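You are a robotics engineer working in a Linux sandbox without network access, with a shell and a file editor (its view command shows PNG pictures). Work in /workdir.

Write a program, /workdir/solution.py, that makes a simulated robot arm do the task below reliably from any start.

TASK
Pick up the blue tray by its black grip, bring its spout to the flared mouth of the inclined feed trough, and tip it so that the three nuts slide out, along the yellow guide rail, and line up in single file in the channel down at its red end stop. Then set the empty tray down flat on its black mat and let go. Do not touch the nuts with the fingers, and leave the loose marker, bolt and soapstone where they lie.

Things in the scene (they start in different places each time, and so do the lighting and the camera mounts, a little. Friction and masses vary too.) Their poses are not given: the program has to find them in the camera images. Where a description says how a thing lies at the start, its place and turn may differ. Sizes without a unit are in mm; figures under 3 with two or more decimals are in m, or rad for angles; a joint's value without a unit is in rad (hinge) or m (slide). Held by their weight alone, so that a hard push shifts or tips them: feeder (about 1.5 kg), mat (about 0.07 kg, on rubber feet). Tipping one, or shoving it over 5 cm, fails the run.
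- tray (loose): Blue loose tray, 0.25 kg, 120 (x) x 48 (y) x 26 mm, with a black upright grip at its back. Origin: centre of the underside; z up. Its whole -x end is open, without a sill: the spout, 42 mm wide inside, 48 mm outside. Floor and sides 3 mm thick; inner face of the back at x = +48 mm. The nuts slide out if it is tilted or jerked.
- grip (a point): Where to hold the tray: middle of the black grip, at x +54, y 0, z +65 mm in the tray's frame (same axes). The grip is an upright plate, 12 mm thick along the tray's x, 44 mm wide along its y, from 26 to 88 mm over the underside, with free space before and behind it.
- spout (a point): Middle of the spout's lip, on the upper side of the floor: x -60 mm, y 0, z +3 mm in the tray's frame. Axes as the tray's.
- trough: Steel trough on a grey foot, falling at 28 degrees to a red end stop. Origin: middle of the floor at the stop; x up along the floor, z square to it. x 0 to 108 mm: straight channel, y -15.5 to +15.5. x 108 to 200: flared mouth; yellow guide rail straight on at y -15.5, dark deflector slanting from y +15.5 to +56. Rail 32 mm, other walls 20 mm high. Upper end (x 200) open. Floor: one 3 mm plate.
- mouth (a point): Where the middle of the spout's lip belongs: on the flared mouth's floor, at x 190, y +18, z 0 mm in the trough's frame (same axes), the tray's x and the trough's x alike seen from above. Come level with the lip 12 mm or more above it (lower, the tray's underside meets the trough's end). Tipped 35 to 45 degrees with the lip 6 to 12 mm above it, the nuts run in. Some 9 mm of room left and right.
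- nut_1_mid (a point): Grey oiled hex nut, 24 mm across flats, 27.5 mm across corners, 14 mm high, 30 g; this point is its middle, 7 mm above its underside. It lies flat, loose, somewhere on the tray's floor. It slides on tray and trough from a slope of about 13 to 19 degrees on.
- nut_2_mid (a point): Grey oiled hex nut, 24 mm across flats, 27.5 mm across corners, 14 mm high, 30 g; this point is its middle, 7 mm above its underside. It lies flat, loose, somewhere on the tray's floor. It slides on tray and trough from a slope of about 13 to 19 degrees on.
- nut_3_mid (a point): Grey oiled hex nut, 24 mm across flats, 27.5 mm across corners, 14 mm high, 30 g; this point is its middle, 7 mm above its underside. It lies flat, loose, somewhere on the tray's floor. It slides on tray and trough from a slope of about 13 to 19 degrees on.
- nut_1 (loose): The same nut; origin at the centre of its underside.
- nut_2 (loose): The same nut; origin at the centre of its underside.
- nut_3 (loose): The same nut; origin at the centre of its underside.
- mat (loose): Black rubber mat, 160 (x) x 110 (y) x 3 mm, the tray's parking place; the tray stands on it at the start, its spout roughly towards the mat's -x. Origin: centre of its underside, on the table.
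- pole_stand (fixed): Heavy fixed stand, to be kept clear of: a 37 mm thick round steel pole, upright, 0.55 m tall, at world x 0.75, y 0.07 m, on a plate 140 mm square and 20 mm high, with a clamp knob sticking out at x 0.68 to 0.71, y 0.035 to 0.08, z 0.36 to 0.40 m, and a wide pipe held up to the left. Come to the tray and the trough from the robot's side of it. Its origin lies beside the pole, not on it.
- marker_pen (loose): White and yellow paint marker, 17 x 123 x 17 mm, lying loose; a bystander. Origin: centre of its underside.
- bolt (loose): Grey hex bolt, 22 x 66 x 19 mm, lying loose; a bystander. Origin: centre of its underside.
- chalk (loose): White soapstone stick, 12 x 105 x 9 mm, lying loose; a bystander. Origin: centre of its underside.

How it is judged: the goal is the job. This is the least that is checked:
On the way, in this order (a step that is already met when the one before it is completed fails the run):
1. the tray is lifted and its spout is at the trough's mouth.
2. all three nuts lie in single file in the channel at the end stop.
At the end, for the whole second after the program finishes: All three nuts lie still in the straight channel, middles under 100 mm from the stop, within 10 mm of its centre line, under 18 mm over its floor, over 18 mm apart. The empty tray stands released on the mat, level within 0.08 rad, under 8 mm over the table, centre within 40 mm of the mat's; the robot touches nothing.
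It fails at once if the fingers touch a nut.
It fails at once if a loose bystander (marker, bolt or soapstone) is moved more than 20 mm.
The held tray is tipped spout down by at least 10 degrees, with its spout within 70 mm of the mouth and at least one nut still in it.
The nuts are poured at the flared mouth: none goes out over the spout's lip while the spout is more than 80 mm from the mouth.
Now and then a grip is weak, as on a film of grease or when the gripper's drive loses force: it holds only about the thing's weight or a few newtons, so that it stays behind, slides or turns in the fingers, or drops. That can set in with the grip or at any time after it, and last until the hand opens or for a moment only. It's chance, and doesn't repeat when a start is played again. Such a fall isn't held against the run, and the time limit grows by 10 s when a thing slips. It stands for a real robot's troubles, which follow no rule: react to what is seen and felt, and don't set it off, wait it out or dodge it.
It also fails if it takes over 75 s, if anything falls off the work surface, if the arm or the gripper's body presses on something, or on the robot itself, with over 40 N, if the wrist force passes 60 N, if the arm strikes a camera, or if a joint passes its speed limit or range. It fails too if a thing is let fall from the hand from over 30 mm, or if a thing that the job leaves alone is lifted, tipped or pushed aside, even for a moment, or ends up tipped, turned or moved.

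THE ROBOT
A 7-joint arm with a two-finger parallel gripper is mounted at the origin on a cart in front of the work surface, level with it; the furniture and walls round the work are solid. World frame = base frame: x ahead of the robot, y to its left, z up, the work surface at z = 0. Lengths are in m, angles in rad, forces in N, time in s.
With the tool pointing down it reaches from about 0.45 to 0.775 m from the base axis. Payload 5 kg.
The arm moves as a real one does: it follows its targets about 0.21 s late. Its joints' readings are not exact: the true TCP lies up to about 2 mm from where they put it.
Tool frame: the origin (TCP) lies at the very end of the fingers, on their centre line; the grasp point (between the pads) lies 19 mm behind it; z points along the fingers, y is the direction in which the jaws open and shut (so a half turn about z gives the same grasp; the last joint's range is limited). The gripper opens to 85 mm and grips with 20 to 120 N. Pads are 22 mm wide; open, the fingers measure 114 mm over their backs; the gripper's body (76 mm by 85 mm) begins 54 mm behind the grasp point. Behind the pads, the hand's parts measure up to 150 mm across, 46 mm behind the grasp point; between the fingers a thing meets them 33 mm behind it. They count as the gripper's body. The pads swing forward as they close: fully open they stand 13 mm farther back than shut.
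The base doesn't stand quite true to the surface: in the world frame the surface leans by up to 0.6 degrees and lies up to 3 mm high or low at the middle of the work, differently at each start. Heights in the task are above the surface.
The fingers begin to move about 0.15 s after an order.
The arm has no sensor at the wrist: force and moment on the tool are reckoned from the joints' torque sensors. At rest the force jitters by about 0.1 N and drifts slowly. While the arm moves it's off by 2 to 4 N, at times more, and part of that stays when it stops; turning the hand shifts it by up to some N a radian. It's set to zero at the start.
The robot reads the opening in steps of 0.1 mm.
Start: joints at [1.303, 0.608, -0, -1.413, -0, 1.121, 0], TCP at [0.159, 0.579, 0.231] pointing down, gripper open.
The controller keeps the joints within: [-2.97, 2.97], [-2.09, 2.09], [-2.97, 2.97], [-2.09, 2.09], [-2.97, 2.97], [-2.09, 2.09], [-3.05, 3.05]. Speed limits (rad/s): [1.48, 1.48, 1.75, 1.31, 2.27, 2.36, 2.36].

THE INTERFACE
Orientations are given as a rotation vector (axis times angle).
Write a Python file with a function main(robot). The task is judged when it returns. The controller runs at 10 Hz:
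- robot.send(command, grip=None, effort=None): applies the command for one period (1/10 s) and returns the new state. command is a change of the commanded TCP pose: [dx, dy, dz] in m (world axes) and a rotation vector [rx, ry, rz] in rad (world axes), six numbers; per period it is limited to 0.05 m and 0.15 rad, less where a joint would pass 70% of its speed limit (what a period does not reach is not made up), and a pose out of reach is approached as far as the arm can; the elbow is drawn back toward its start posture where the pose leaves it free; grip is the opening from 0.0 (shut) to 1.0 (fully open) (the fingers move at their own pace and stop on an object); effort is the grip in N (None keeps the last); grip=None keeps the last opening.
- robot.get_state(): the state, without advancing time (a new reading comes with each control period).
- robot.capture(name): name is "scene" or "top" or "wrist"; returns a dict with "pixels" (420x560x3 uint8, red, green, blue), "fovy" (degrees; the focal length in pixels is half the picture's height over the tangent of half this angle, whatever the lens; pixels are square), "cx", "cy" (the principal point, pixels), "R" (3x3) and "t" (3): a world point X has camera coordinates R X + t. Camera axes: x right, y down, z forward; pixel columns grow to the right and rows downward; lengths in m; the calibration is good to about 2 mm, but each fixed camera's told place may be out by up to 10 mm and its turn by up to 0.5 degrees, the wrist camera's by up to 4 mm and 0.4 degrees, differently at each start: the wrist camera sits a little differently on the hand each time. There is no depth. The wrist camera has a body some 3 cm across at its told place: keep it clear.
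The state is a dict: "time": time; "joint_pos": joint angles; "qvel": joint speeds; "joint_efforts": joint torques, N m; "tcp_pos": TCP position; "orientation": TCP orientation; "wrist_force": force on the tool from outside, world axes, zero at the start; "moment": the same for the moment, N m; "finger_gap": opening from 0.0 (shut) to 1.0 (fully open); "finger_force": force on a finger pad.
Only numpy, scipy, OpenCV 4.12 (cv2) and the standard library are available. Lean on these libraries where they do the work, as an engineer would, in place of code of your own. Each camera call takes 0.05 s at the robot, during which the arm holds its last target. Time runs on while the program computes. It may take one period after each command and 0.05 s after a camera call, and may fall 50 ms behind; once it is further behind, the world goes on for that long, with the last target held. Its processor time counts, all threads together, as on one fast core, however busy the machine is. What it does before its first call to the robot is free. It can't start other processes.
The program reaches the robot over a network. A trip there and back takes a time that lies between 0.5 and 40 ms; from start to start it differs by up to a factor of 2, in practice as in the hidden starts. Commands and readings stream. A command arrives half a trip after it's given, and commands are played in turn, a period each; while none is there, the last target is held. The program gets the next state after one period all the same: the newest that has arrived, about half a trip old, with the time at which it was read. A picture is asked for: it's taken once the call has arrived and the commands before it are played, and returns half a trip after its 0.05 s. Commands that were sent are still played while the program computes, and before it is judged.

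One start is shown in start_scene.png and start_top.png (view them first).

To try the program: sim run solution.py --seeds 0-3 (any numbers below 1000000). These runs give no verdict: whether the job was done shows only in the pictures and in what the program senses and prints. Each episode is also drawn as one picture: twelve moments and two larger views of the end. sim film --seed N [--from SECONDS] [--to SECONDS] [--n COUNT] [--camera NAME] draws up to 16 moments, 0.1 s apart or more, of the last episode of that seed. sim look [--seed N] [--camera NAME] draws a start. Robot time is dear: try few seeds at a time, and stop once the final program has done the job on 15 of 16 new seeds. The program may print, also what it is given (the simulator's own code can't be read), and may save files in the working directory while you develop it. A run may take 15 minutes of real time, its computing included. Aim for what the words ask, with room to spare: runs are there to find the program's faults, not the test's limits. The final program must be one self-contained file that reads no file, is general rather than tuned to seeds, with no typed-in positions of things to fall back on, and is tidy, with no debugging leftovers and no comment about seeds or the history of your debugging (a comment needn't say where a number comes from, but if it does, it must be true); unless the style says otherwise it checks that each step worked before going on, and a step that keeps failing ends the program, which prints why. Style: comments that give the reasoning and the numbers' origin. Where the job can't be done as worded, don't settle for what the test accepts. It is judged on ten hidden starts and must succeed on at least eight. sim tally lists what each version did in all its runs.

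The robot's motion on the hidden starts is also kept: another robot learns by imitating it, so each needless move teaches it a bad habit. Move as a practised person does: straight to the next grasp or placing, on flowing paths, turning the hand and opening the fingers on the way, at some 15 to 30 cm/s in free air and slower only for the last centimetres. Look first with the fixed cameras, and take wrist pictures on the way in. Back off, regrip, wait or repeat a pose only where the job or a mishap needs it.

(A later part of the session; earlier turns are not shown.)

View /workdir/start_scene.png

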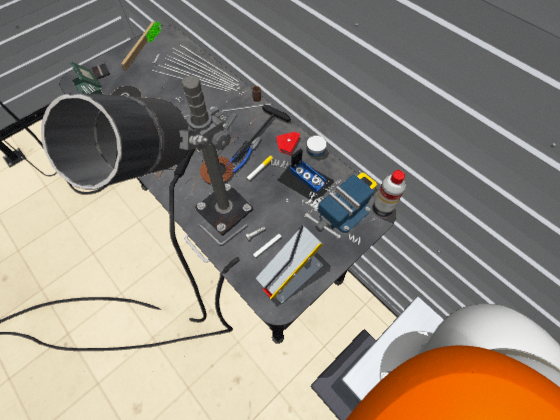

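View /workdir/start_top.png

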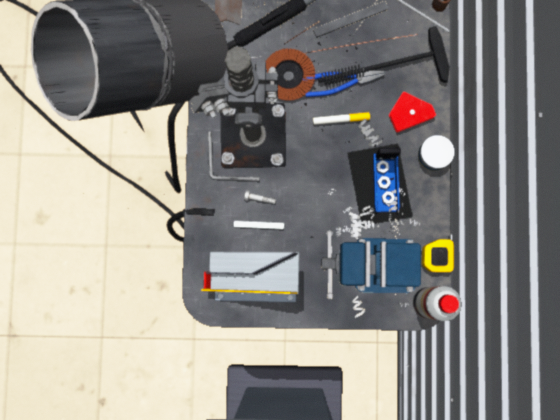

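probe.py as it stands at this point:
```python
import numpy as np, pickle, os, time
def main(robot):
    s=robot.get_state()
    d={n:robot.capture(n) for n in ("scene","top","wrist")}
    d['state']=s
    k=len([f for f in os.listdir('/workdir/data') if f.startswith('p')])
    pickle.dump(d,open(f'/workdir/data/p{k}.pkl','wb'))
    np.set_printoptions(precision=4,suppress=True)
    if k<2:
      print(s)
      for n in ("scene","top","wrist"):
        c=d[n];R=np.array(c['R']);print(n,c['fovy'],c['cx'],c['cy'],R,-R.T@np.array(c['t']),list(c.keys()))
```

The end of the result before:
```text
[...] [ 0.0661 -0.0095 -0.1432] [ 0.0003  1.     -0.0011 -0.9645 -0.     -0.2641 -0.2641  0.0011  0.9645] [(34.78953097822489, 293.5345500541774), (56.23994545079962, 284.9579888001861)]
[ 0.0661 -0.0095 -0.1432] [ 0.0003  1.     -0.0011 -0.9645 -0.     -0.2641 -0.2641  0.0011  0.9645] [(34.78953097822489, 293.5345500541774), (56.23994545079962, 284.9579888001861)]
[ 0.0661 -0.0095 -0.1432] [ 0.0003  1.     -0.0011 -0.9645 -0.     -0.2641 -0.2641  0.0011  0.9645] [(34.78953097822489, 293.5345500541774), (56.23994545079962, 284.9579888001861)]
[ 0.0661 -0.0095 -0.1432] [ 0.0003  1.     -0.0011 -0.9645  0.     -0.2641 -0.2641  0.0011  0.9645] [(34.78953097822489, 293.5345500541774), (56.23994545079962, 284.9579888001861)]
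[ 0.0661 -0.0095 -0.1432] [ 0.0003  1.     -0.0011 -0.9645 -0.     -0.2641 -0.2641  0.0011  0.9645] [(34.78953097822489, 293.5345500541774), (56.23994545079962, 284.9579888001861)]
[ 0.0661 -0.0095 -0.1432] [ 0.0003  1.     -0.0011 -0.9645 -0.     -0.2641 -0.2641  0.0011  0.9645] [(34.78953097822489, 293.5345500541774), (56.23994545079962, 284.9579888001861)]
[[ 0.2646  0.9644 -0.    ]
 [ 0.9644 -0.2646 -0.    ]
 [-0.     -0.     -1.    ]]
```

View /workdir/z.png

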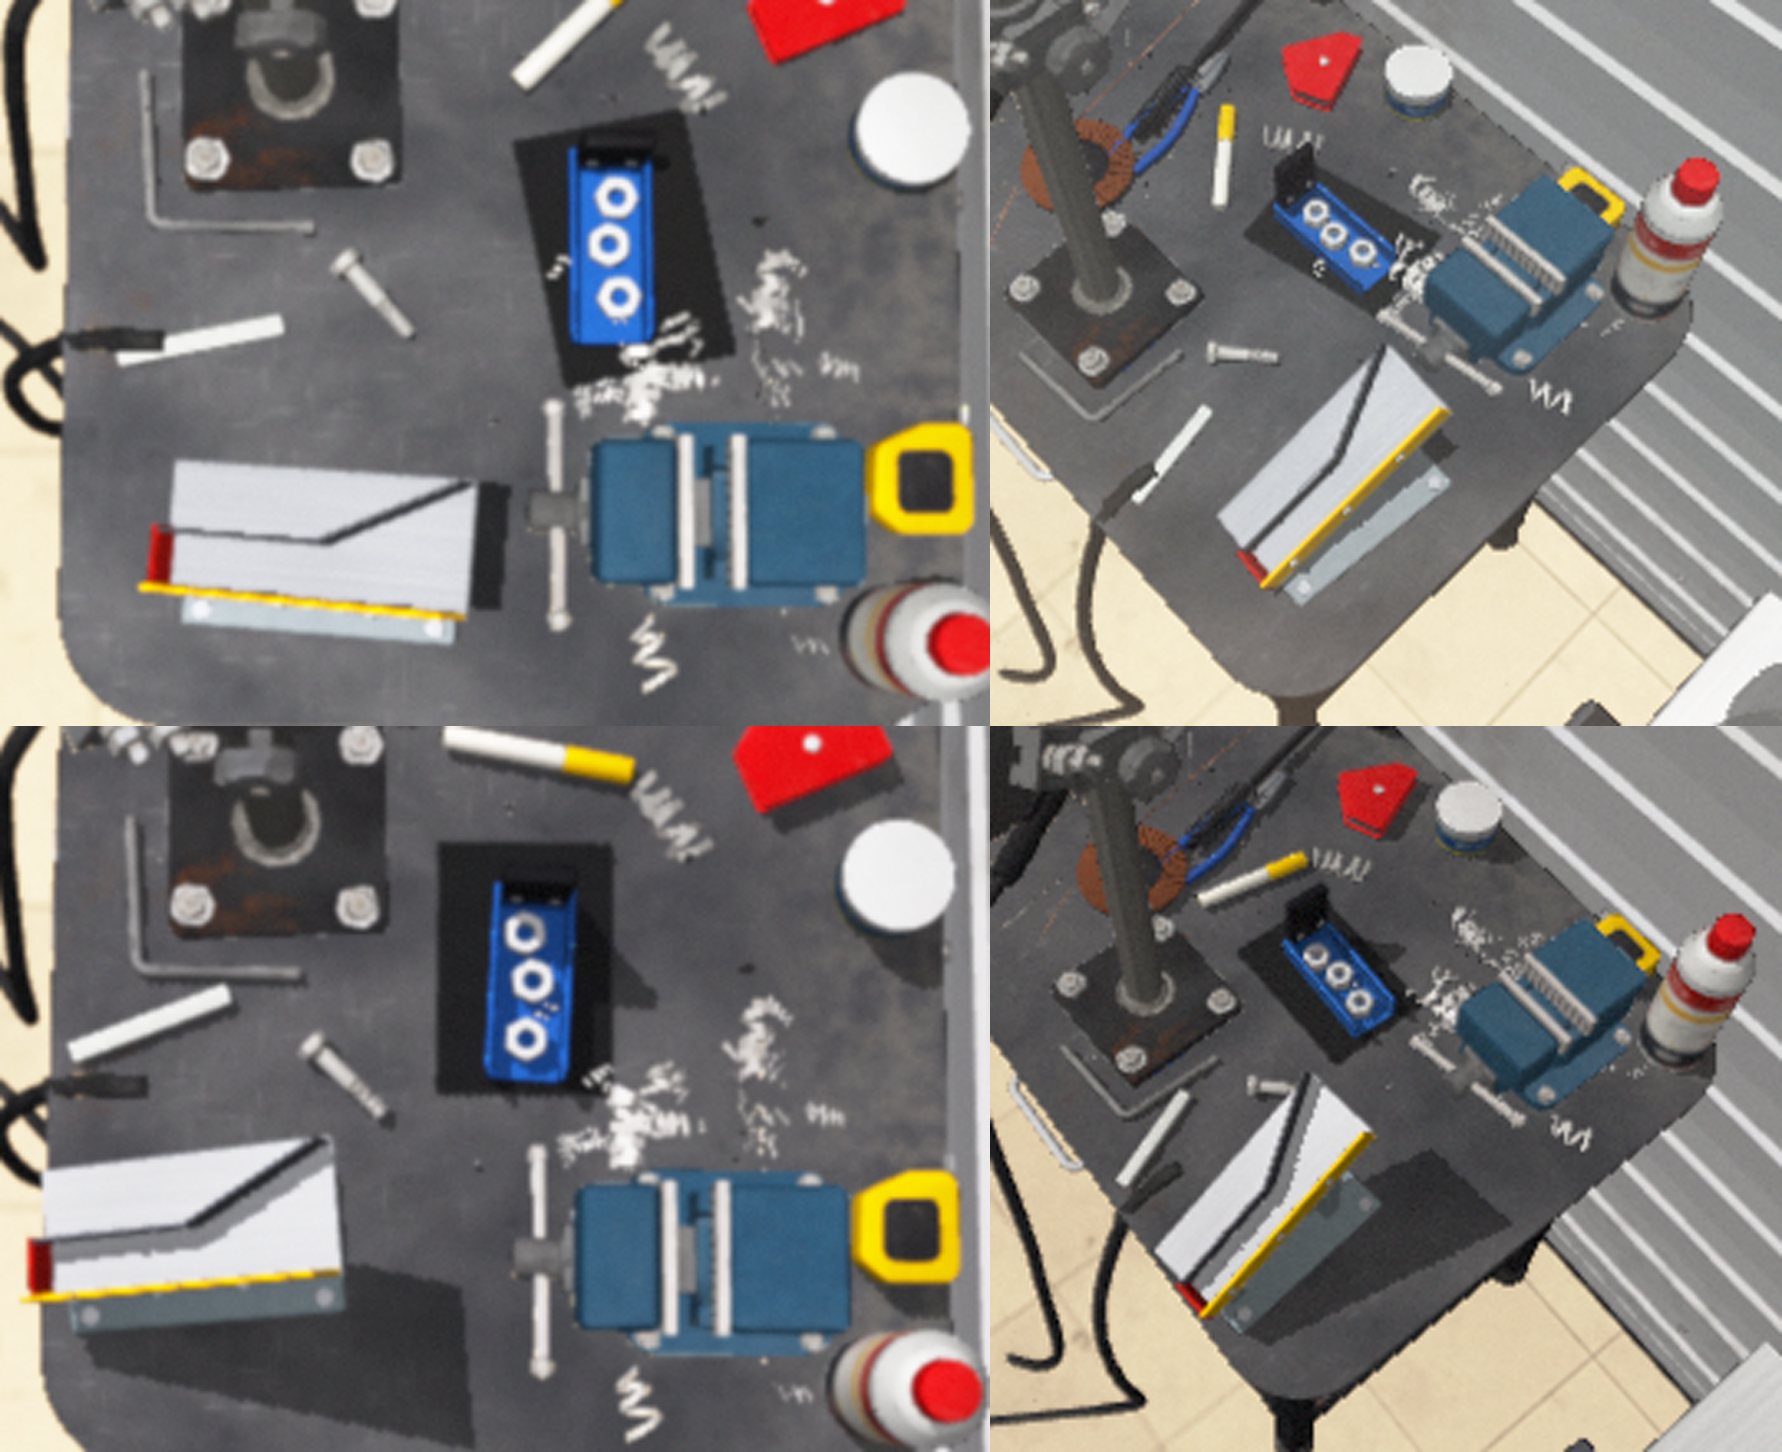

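```bash
cd /workdir; cat > tri.py <<'E'
import pickle,cv2,numpy as np
np.set_printoptions(precision=4,suppress=True,linewidth=150)
ds=[pickle.load(open(f'data/p{k}.pkl','rb')) for k in range(12)]
def ray(c,uv):
    f=210/np.tan(np.radians(c['fovy'])/2);R=np.array(c['R'])
    d=R.T@np.array([(uv[0]-c['cx'])/f,(uv[1]-c['cy'])/f,1]);return -R.T@c['t'],d/np.linalg.norm(d)
def tri(obs):
    A=0;b=0
    for c,uv in obs:
        o,d=ray(c,uv);P=np.eye(3)-np.outer(d,d);A=A+P;b=b+P@o
    X=np.linalg.solve(A,b);return X,np.linalg.norm(np.cross(X-o,d))
def rail(c):
    hsv=cv2.cvtColor(c['pixels'],cv2.COLOR_RGB2HSV)
    m=cv2.inRange(hsv,(18,130,90),(34,255,255))
    n,l,st,_=cv2.connectedComponentsWithStats(m)
    best=None
    for i in range(1,n):
        if st[i,4]<30: continue
        p=np.argwhere(l==i)[:,::-1].astype(float);mu=p.mean(0);u,s,vt=np.linalg.svd(p-mu,full_matrices=False)
        sc=s[0]/s[1]
        if best is None or sc>best[0]:
            t=(p-mu)@vt[0];e=sorted([mu+vt[0]*t.min(),mu+vt[0]*t.max()],key=lambda a:a[0]);best=(sc,e)
    return best[1]
if __name__=='__main__':
  for d in ds:
    a,b=rail(d['top']),rail(d['scene'])
    P=[tri([(d['top'],a[i]),(d['scene'],b[i])]) for i in (0,1)]
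    print(P,np.linalg.norm(P[0][0]-P[1][0]))
  d=ds[0]
  z=lambda p,q:tri([(d['top'],(170+p[0]/3.3,120+p[1]/3.3)),(d['scene'],(180+(q[0]-990)/3.3,120+q[1]/3.3))])
  print('vise jaw',z((685,437),(1465,240)),z((685,587),(1540,303)),z((738,437),(1490,218)),z((738,587),(1563,280)))
  print('vise body',z((865,440),(1548,175)),z((865,580),(1612,235)))
  print('handle',z((553,408),(1385,315)),z((560,620),(1495,388)))
  print('bottle',z((958,643),(1698,172)),'tin',z((912,128),(1418,68)))
  print('grip top',z((615,140),(1293,158)))
  print('pipe',tri([(d['top'],(68,72)),(d['scene'],(50,140))]))
  hsv=cv2.cvtColor(d['top']['pixels'],cv2.COLOR_RGB2HSV)
  for dd in ds:
    im=dd['top']['pixels'];hsv=cv2.cvtColor(im,cv2.COLOR_RGB2HSV)
    m=cv2.inRange(hsv,(95,100,40),(130,255,255))>0
    print(np.bincount(hsv[...,0][m],minlength=131)[96:120])
E
python3 tri.py
```

```text
[(array([0.4298, 0.1559, 0.0372]), np.float64(0.007321325730334258)), (array([ 0.4161, -0.0361,  0.119 ]), np.float64(0.0037740751614582465))] 0.2091302485436508
[(array([0.4634, 0.1844, 0.0914]), np.float64(3.137324755199906e-05)), (array([0.4998, 0.0026, 0.1558]), np.float64(0.0028894188352920442))] 0.1962816470156585
[(array([0.4955, 0.1512, 0.0314]), np.float64(0.0027081089672273697)), (array([ 0.4841, -0.042 ,  0.1103]), np.float64(0.005758531062822626))] 0.2089960490600507
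[(array([0.4116, 0.2036, 0.0098]), np.float64(0.0025469836115873746)), (array([0.4012, 0.0114, 0.107 ]), np.float64(0.002852490498545272))] 0.2155540005064388
[(array([0.4119, 0.1948, 0.062 ]), np.float64(0.0006454092572950897)), (array([0.4072, 0.0062, 0.1389]), np.float64(0.002781081063169755))] 0.2037292868563895
[(array([0.4797, 0.1476, 0.0645]), np.float64(0.0014064490759312738)), (array([ 0.4707, -0.0372,  0.1486]), np.float64(0.002056799808026739))] 0.203213910400645
[(array([0.4532, 0.1338, 0.0531]), np.float64(0.004711530300719277)), (array([ 0.4625, -0.0559,  0.1327]), np.float64(0.006137969607967399))] 0.2060317343418253
[(array([0.4958, 0.1637, 0.0243]), np.float64(0.002879354965178574)), (array([ 0.4954, -0.0305,  0.1052]), np.float64(0.0002322507677370036))] 0.21036022710393493
[(array([0.5019, 0.1812, 0.0193]), np.float64(0.006364263730091112)), (array([ 0.533 , -0.0093,  0.1061]), np.float64(0.004385469475104627))] 0.21168564369765902
[(array([0.4465, 0.1219, 0.0693]), np.float64(0.003074411684835402)), (array([ 0.4779, -0.0623,  0.1431]), np.float64(0.005121645183425016))] 0.20093434832367787
[(array([0.4114, 0.2083, 0.053 ]), np.float64(0.0006195370332992518)), (array([0.4542, 0.0209, 0.125 ]), np.float64(0.002681357019819116))] 0.2052759906980021
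[(array([0.4355, 0.2143, 0.0547]), np.float64(0.0008981301575144835)), (array([0.4543, 0.0292, 0.1376]), np.float64(0.002815324864947722))] 0.20361325118702076
vise jaw (array([ 0.5168, -0.1677,  0.1028]), np.float64(0.006073173187392645)) (array([ 0.4301, -0.1658,  0.1072]), np.float64(0.0062127319736900565)) (array([ 0.5164, -0.1982,  0.1054]), np.float64(0.006427935405251144)) (array([ 0.4305, -0.1958,  0.1088]), np.float64(0.0057755437430537125))
vise body (array([ 0.5143, -0.2738,  0.0965]), np.float64(0.007052682554493029)) (array([ 0.4344, -0.2724,  0.0888]), np.float64(0.005205415603113896))
handle (array([ 0.5383, -0.0959,  0.0254]), np.float64(0.005773456525459911)) (array([ 0.4104, -0.0958,  0.0724]), np.float64(0.005673651452994631))
bottle (array([ 0.4019, -0.3009,  0.1941]), np.float64(0.006899884528545488)) tin (array([ 0.7128, -0.32  ,  0.03  ]), np.float64(0.005183312689047419))
grip top (array([ 0.6975, -0.1313,  0.0751]), np.float64(0.00547931013357635))
pipe (array([0.7409, 0.2903, 0.5328]), np.float64(0.002181471356065576))
[   0    0    0    0    1  117 1745 1333   80    5    0  148  517  290  137  249  139   63   14    2    3    1    1    0]
[   0    1    3   44  942 1910  305   18    3    3    5  378  448  182  140  214   90   43   10    2    4    0    0    0]
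[   0    0    0    0    0    3  239 2079  792   64    3    6  380  423  176  207  176   84   41   12    1    1    3    1]
[   0    0    0    0    6  267 1685 1095   48    1    3    1  107  544  248  299  160   66   14    5    1    1    0    2]
[   0    0    0    0    2   13   76  320 1786  897  199  244  306  237  156  202  115   65   28    6    3    1    0    0]
[   0    0    0    0    0   11  137 1729 1571  339  200  213  162   98  153  146  109   61    8    2    2    1    0    0]
[   0    0    0    0    0    0    5  189 1572 1147  162   13    9  351  324  239  250  139   78   28   11    3    0    0]
[   0    0    0    0    3    6  130 1426 1532  203   19   86  521  336  135  218  149   86   18    7    1    1    3    2]
[   0    0    0    0    1    8  258 1969  937   75    4  249  393  245  155  243  122   75   27    5    1    1    1    2]
[   0    0    0    4   13   63  132  206 1512 1223  175  561  267  123  136  154   95   43   25    6    1    1    0    1]
[   0    0    0    0    0   68 1066 1512  364   20    3  135  466  292  124  216  122   88   19   10    3    0    1    1]
[   0    0    0    0    0   14  599 2237  439   24    2   11  164  573  238  266  178   98   35    9    2    2    0    3]
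```

```bash
cd /workdir; cat > survey.py <<'E'
import numpy as np, pickle, os
from scipy.spatial.transform import Rotation as Ro
def ori(h,tx=0,ty=0):
    return Ro.from_euler('z',h,degrees=True)*Ro.from_euler('x',180,degrees=True)*Ro.from_euler('xy',[tx,ty],degrees=True)
def main(robot):
    s=robot.get_state()
    pics=[];log=[]
    def cap(n,tag):
        s0=robot.get_state();c=robot.capture(n);c['name']=n;c['tag']=tag;c['s0']=s0;c['s1']=robot.get_state();pics.append(c)
    cap('top','start');cap('scene','start')
    cur=[np.array(s['tcp_pos']),Ro.from_rotvec(s['orientation'])]
    def go(p,R,T,shoot=0,grip=None):
        p0,R0=cur;p=np.array(p);rv=(R*R0.inv()).as_rotvec();n=int(T*10);u0=0
        for i in range(1,n+1):
            t=i/n;u=3*t*t-2*t**3
            st=robot.send(np.r_[(p-p0)*(u-u0),rv*(u-u0)],grip);u0=u
            log.append((st,p0+(p-p0)*u,(Ro.from_rotvec(rv*u)*R0).as_rotvec()))
            if shoot and i%shoot==0 and i>n*.5: cap('wrist','move')
        cur[:]=[p,R]
        for i in range(6):
            st=robot.send(np.zeros(6));log.append((st,p,R.as_rotvec()))
        cap('wrist','rest')
        print(np.round(st['tcp_pos']-p,4),np.round((Ro.from_rotvec(st['orientation'])*R.inv()).as_rotvec(),4),np.round(st['joint_pos'],2),np.round(st['wrist_force'],1))
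    go([.44,.3,.25],ori(80),2.2)
    go([.47,-.08,.25],ori(90),2.2,3)
    go([.45,.03,.25],ori(90),1.0)
    go([.42,.06,.22],ori(0),2.0)
    go([.44,.06,.22],ori(0,-25,0),1.2)
    go([.44,-.02,.22],ori(0,0,0),1.2)
    go([.45,.06,.22],ori(-10,0,-25),1.2)
    go([.50,.0,.24],ori(60,0,0),1.8)
    go([.62,-.2,.22],ori(90),2.0,3)
    go([.66,-.19,.15],ori(90),1.0)
    go([.62,-.19,.15],ori(45),1.2,grip=0.5)
    go([.58,-.17,.17],ori(0),1.2,grip=0.14)
    go([.62,-.19,.16],ori(90,20,0),2.0)
    k=len([f for f in os.listdir('/workdir/data') if f.startswith('s')])
    pickle.dump((pics,log),open(f'/workdir/data/s{k}.pkl','wb'))
E
sim run survey.py --seeds 0; cat > v3.py <<'E'
import pickle,cv2,numpy as np,sys
pics,log=pickle.load(open(sys.argv[1],'rb'))
im=[cv2.putText(np.ascontiguousarray(c['pixels'][...,::-1]),f"{i} {c.get('tag')}",(5,20),0,.6,(0,255,0)) for i,c in enumerate(pics) if c['name']=='wrist']
while len(im)%4: im.append(im[0]*0)
cv2.imwrite('z.png',np.vstack([np.hstack(im[i:i+4]) for i in range(0,len(im),4)]))
E
python3 v3.py data/s0.pkl
```

View /workdir/z.png

```text
seed 0: ran (30.63 s)
  peaks (forces smoothed over 0.04 s; joint_speed as a share of its limit): {'wrist_N': 1.84, 'joint_speed': 0.5}
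  printed:
    [-0.  0. -0.] [-0.  0. -0.] [ 0.65  0.44 -0.06 -1.62  0.03  1.08 -0.82] [-0.9  0.4 -1.3]
    [ 0.  0. -0.] [-0. -0. -0.] [-0.06  0.33 -0.13 -1.79  0.05  1.02 -1.78] [-1.7  1.3 -1.4]
    [ 0.     -0.0001 -0.    ] [-0. -0. -0.] [ 0.09  0.27 -0.03 -1.86  0.01  1.   -1.51] [-0.  -0.2 -1.9]
    [ 0. -0.  0.] [-0.      0.      0.0002] [ 0.33  0.27 -0.22 -1.97  0.07  0.91  0.08] [ 3.7 -5.   0.7]
    [-0.  0. -0.] [0.0002 0.     0.    ] [ 0.6   0.42 -0.25 -1.84 -0.35  1.07  0.56] [ 4.4 -4.7 -2.2]
    [ 0.  0. -0.] [-0.0002  0.     -0.    ] [ 0.09  0.3  -0.16 -1.93  0.06  0.92 -0.1 ] [ 3.1 -2.5 -0.7]
    [-0. -0. -0.] [-0.     -0.0001  0.0001] [ 0.1   0.6  -0.06 -1.53  0.13  1.43  0.18] [ 3.7 -4.6 -3.5]
    [-0.  0. -0.] [-0.      0.0001 -0.0002] [-0.09  0.39  0.12 -1.73 -0.05  1.02 -1.  ] [ 0.9  0.2 -0.7]
    [-0.  0. -0.] [-0.     -0.     -0.0001] [-0.36  0.74  0.08 -1.23 -0.06  1.18 -1.85] [-3.4  1.3 -0.3]
    [-0. -0.  0.] [ 0.  0. -0.] [-0.3   0.89  0.04 -1.13 -0.03  1.12 -1.83] [-1.9  0.6 -1.1]
    [ 0. -0. -0.] [-0.      0.      0.0003] [-0.24  0.81 -0.1  -1.29  0.08  1.04 -1.13] [0.4 0.2 0.2]
    [ 0. -0. -0.] [0.     0.     0.0003] [-0.17  0.7  -0.18 -1.45  0.14  1.01 -0.38] [ 2.2 -5.9 -2. ]
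    [-0.  0. -0.] [-0.     -0.     -0.0002] [-0.29  1.06  0.09 -0.82 -0.16  1.6  -1.78] [-3.4 -0.1 -0.3]
seed 0 drawn, picture: /workdir/pics/film_13_0.png
1 run
```

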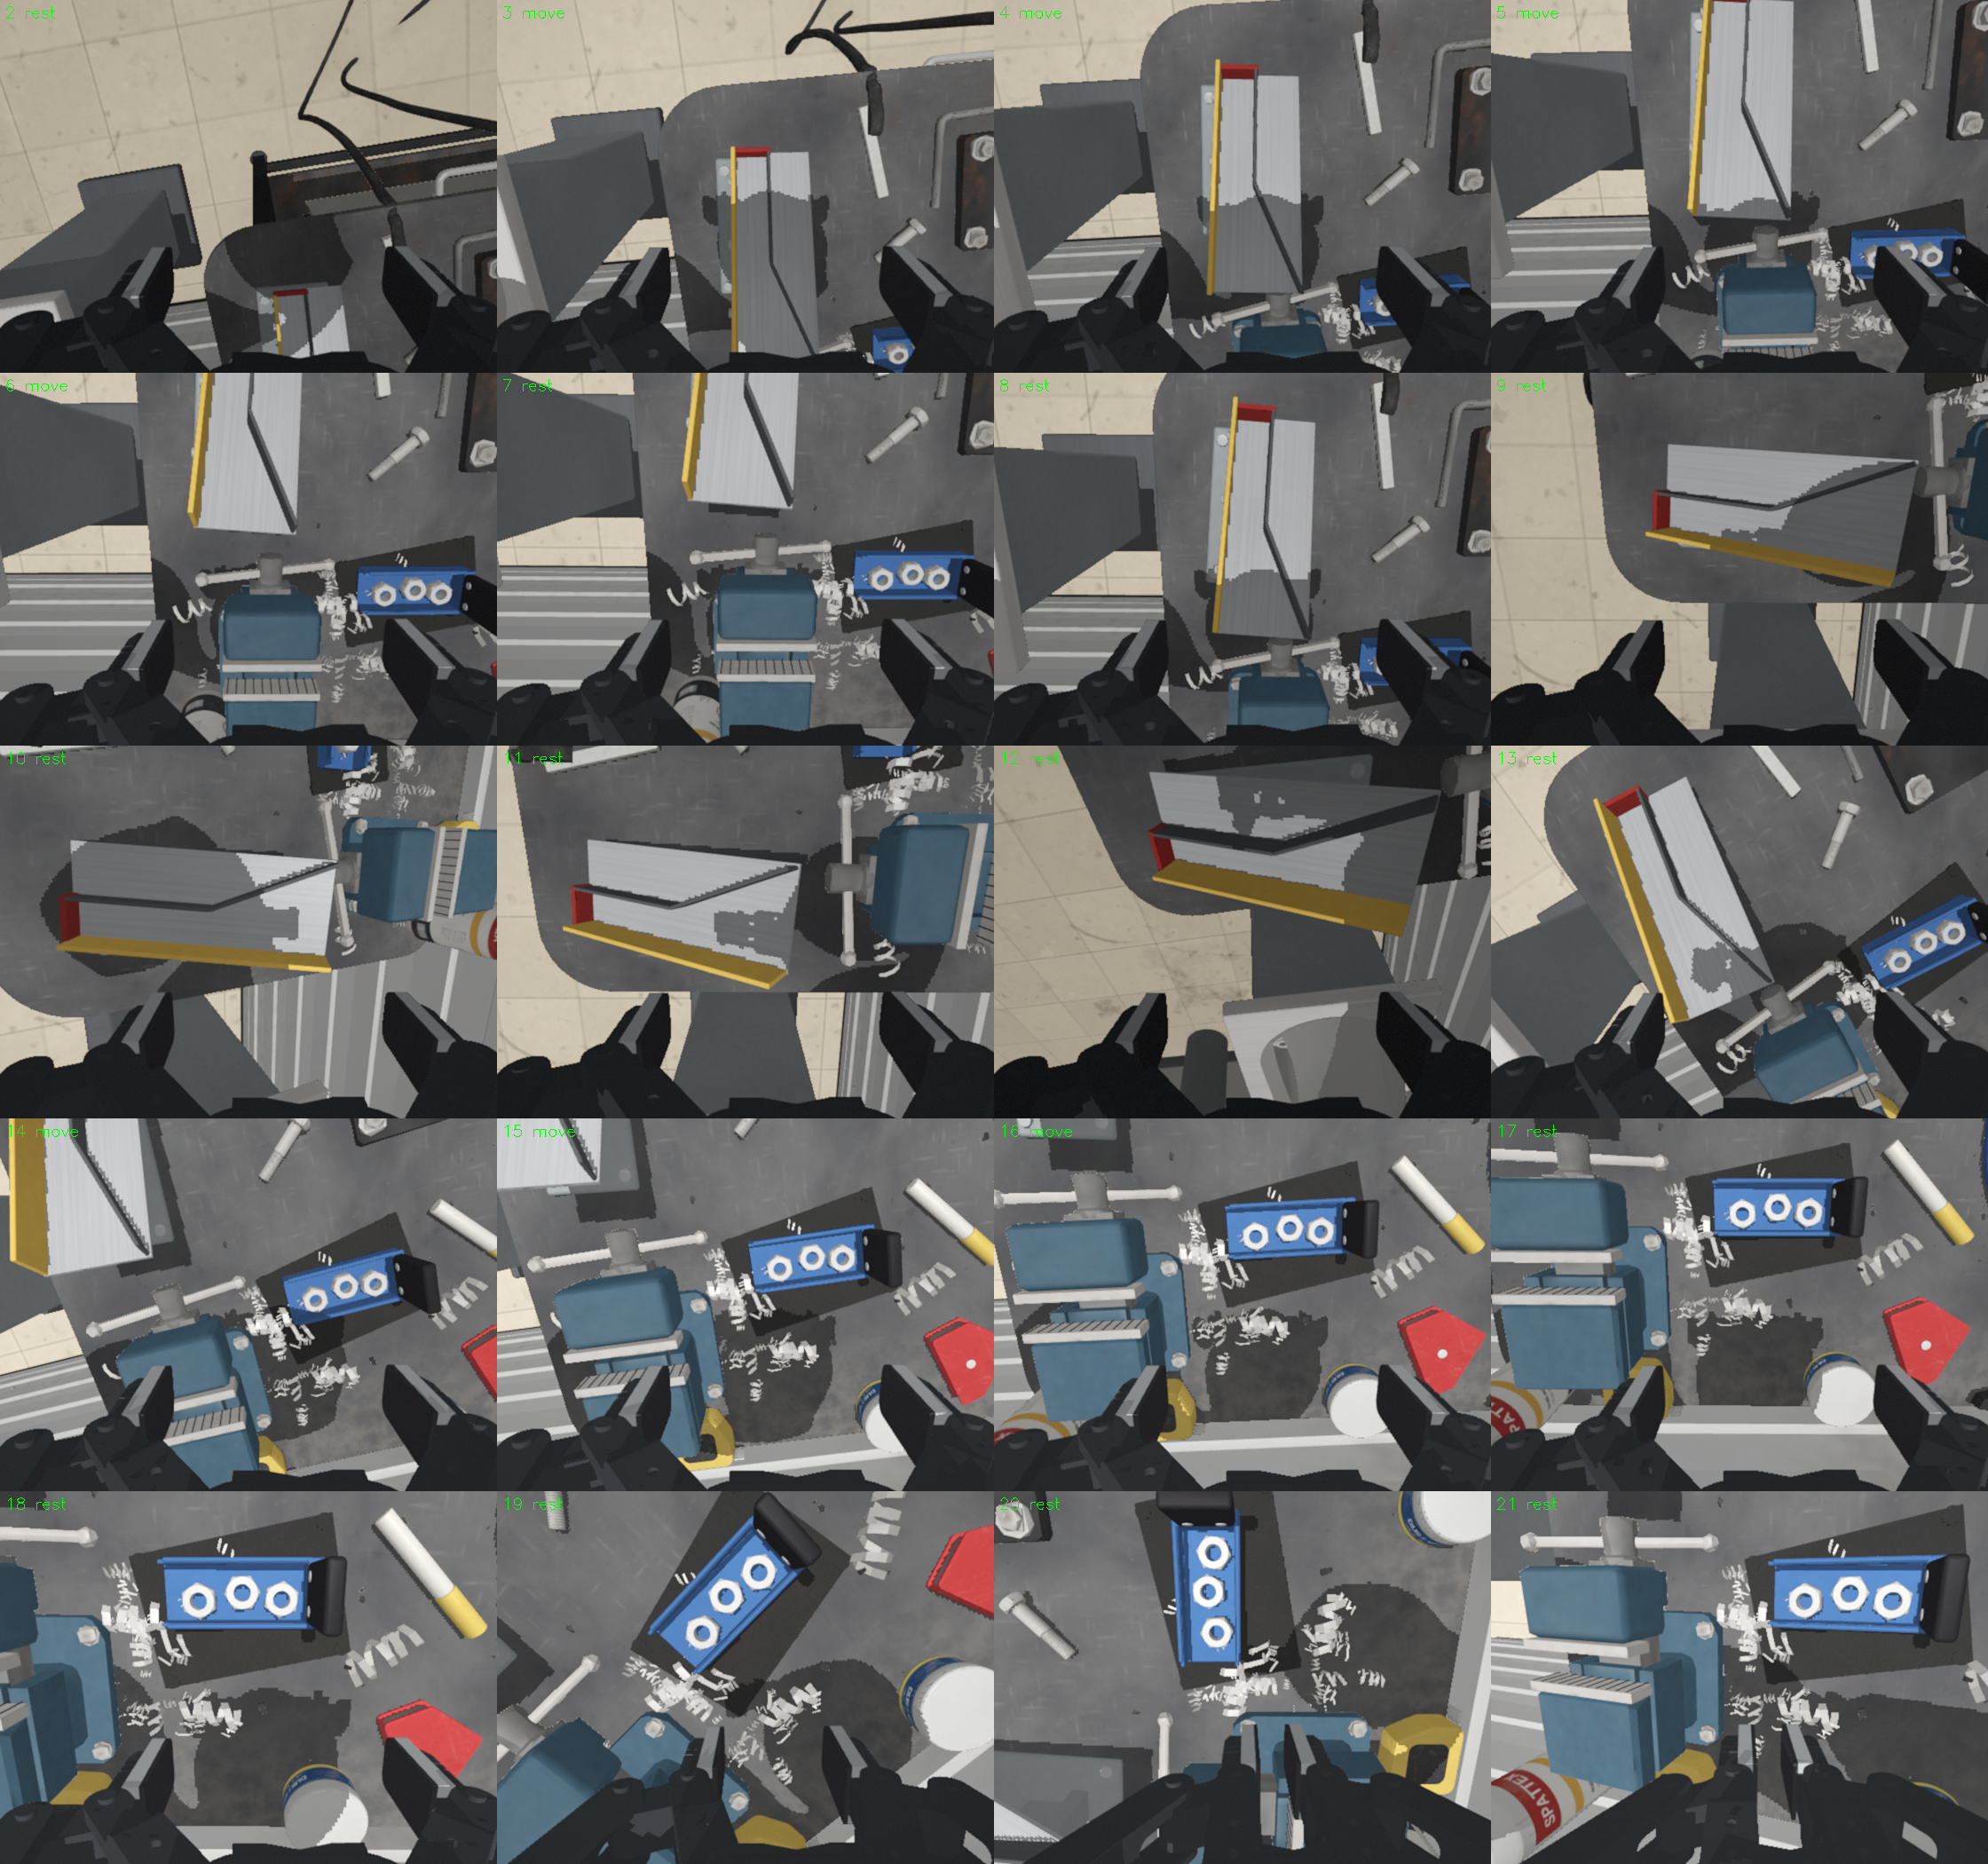

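```bash
cd /workdir; cat > v4.py <<'E'
import pickle,cv2,numpy as np,sys
pics,log=pickle.load(open('data/s0.pkl','rb'))
def crop(i,x,y,w,h,s): return cv2.resize(pics[i]['pixels'][y:y+h,x:x+w,::-1],None,fx=s,fy=s,interpolation=cv2.INTER_CUBIC)
cv2.imwrite('z.png',np.vstack([np.hstack([crop(11,50,90,320,200,3),crop(8,140,10,320,200,3)]),np.hstack([crop(18,120,10,320,200,3),crop(19,120,0,320,200,3)]),np.hstack([crop(7,140,0,320,200,3),crop(12,160,10,320,200,3)])]))
np.set_printoptions(precision=4,suppress=True,linewidth=150)
for c in pics[3:7]: print(c['s0']['time'],c['s1']['time'],c['s0']['tcp_pos'],c['s1']['tcp_pos'],-np.array(c['R']).T@c['t'])
for st,p,r in log[26:60]: print(round(st['time'],3),st['tcp_pos'],p,st['wrist_force'],st['moment'])
E
python3 v4.py
```

View /workdir/z.png

View /workdir/pics/film_13_0.png

```text
4.1667 4.225 [0.4538 0.1372 0.2501] [0.455  0.1223 0.25  ] [0.4511 0.2017 0.3933]
4.525 4.5917 [0.4598 0.0591 0.25  ] [0.461  0.0438 0.25  ] [0.4546 0.1238 0.3932]
4.8917 4.95 [ 0.465  -0.0097  0.25  ] [ 0.4658 -0.0203  0.25  ] [0.4577 0.0551 0.3932]
5.25 5.3083 [ 0.4686 -0.059   0.25  ] [ 0.469  -0.0648  0.25  ] [0.4598 0.0063 0.3932]
2.808 [0.4399 0.3001 0.25  ] [0.44 0.3  0.25] [-1.0501  0.6198 -1.5472] [ 0.069   0.1168 -0.0053]
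2.908 [0.44 0.3  0.25] [0.44 0.3  0.25] [-0.8652  0.4321 -1.3303] [ 0.0541  0.0912 -0.0047]
3.067 [0.44 0.3  0.25] [0.4402 0.2977 0.25  ] [-0.0806  0.9131 -1.4565] [ 0.0994 -0.068  -0.025 ]
3.167 [0.4401 0.2991 0.25  ] [0.4407 0.2911 0.25  ] [-0.101   0.8386 -1.9257] [ 0.0394 -0.0899 -0.013 ]
3.267 [0.4403 0.2958 0.25  ] [0.4415 0.2807 0.25  ] [-1.6003  1.8955  0.5612] [ 0.242   0.291  -0.0164]
3.367 [0.4409 0.2892 0.25  ] [0.4426 0.2669 0.25  ] [-2.2337 -0.0004 -1.1319] [-0.1028  0.3098  0.0728]
3.467 [0.4418 0.2792 0.25  ] [0.4439 0.25   0.25  ] [-3.2421  4.2601  0.5934] [ 0.6409  0.5673 -0.0895]
3.567 [0.4429 0.2658 0.25  ] [0.4455 0.2306 0.25  ] [-2.3077  1.3484 -0.4794] [0.1615 0.3655 0.0087]
3.667 [0.4444 0.2494 0.25  ] [0.4472 0.2091 0.25  ] [-2.7226  2.7865  0.284 ] [ 0.4167  0.4727 -0.0432]
3.767 [0.446  0.2304 0.2501] [0.449  0.1858 0.25  ] [-1.3771 -0.1197  0.0806] [-0.0675  0.2271  0.0515]
3.867 [0.4478 0.2093 0.2501] [0.451  0.1612 0.25  ] [-2.2996  2.4492 -1.9834] [ 0.3352  0.3137 -0.0408]
3.967 [0.4498 0.1864 0.2501] [0.453  0.1358 0.25  ] [-1.7434  1.8554 -2.1107] [ 0.2476  0.1988 -0.0427]
4.067 [0.4518 0.1622 0.2501] [0.455 0.11  0.25 ] [-2.1049  1.5692 -0.7757] [ 0.233   0.3125 -0.028 ]
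4.167 [0.4538 0.1372 0.2501] [0.457  0.0842 0.25  ] [-2.539   2.0073 -1.9089] [ 0.3219  0.3425 -0.0579]
4.325 [0.4566 0.1005 0.25  ] [0.459  0.0588 0.25  ] [-4.3693  1.3891 -1.3551] [ 0.2424  0.6682 -0.0041]
4.425 [0.458  0.0813 0.2501] [0.461  0.0342 0.25  ] [-0.6423  2.7719 -0.2171] [ 0.3879  0.0783 -0.088 ]
4.525 [0.4598 0.0591 0.25  ] [0.4628 0.0109 0.25  ] [-1.8305  0.6711  0.5097] [0.0758 0.3367 0.0128]
4.692 [0.4623 0.0248 0.25  ] [ 0.4645 -0.0106  0.25  ] [-1.5253  1.4754  0.189 ] [ 0.3006  0.2419 -0.0696]
4.792 [0.4635 0.0085 0.25  ] [ 0.4661 -0.03    0.25  ] [-3.8099  2.7559 -2.0688] [ 0.3951  0.5532 -0.0481]
4.892 [ 0.465  -0.0097  0.25  ] [ 0.4674 -0.0469  0.25  ] [-2.1163  2.8621 -1.359 ] [ 0.4846  0.3119 -0.1073]
5.05 [ 0.4669 -0.0354  0.25  ] [ 0.4685 -0.0607  0.25  ] [-1.44    0.6182 -0.8634] [ 0.1557  0.1928 -0.0341]
5.15 [ 0.4677 -0.0474  0.25  ] [ 0.4693 -0.0711  0.25  ] [-4.1207  0.6582  0.1857] [0.1313 0.6891 0.0216]
5.25 [ 0.4686 -0.059   0.25  ] [ 0.4698 -0.0777  0.25  ] [-2.8353 -0.945  -1.5979] [-0.0981  0.4109  0.0513]
5.408 [ 0.4695 -0.0722  0.25  ] [ 0.47 -0.08  0.25] [-1.8066  0.043  -0.1776] [ 0.0736  0.3042 -0.0079]
5.508 [ 0.4698 -0.0764  0.25  ] [ 0.47 -0.08  0.25] [-1.7916  0.3061 -2.2196] [ 0.0725  0.1992 -0.0057]
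5.608 [ 0.4699 -0.0786  0.25  ] [ 0.47 -0.08  0.25] [-2.9783  1.4734 -0.9006] [ 0.2639  0.4694 -0.0404]
5.708 [ 0.47   -0.0795  0.25  ] [ 0.47 -0.08  0.25] [-1.8027  0.1701 -1.554 ] [0.02   0.2402 0.0095]
5.808 [ 0.47   -0.0798  0.25  ] [ 0.47 -0.08  0.25] [-2.1954  1.5101 -1.4709] [ 0.2299  0.3107 -0.0383]
5.908 [ 0.47   -0.0799  0.25  ] [ 0.47 -0.08  0.25] [-1.8194  1.228  -1.3298] [ 0.1897  0.2541 -0.0324]
6.008 [ 0.47 -0.08  0.25] [ 0.47 -0.08  0.25] [-1.7488  1.2872 -1.4249] [ 0.1961  0.2205 -0.0315]
6.167 [ 0.47   -0.0799  0.25  ] [ 0.4694 -0.0769  0.25  ] [-1.4601  1.3128 -1.4614] [ 0.2343  0.1712 -0.0611]
6.267 [ 0.4698 -0.0787  0.25  ] [ 0.4679 -0.0686  0.25  ] [-1.6673 -0.0476 -2.5256] [ 0.0416  0.178  -0.0047]
6.367 [ 0.469  -0.0746  0.25  ] [ 0.4657 -0.0562  0.25  ] [-0.6017 -0.6896 -0.6807] [-0.0177  0.0753 -0.0041]
6.467 [ 0.4676 -0.0665  0.25  ] [ 0.463  -0.0413  0.25  ] [-2.9214 -0.6504 -0.5199] [-0.0246  0.4805  0.0363]
```

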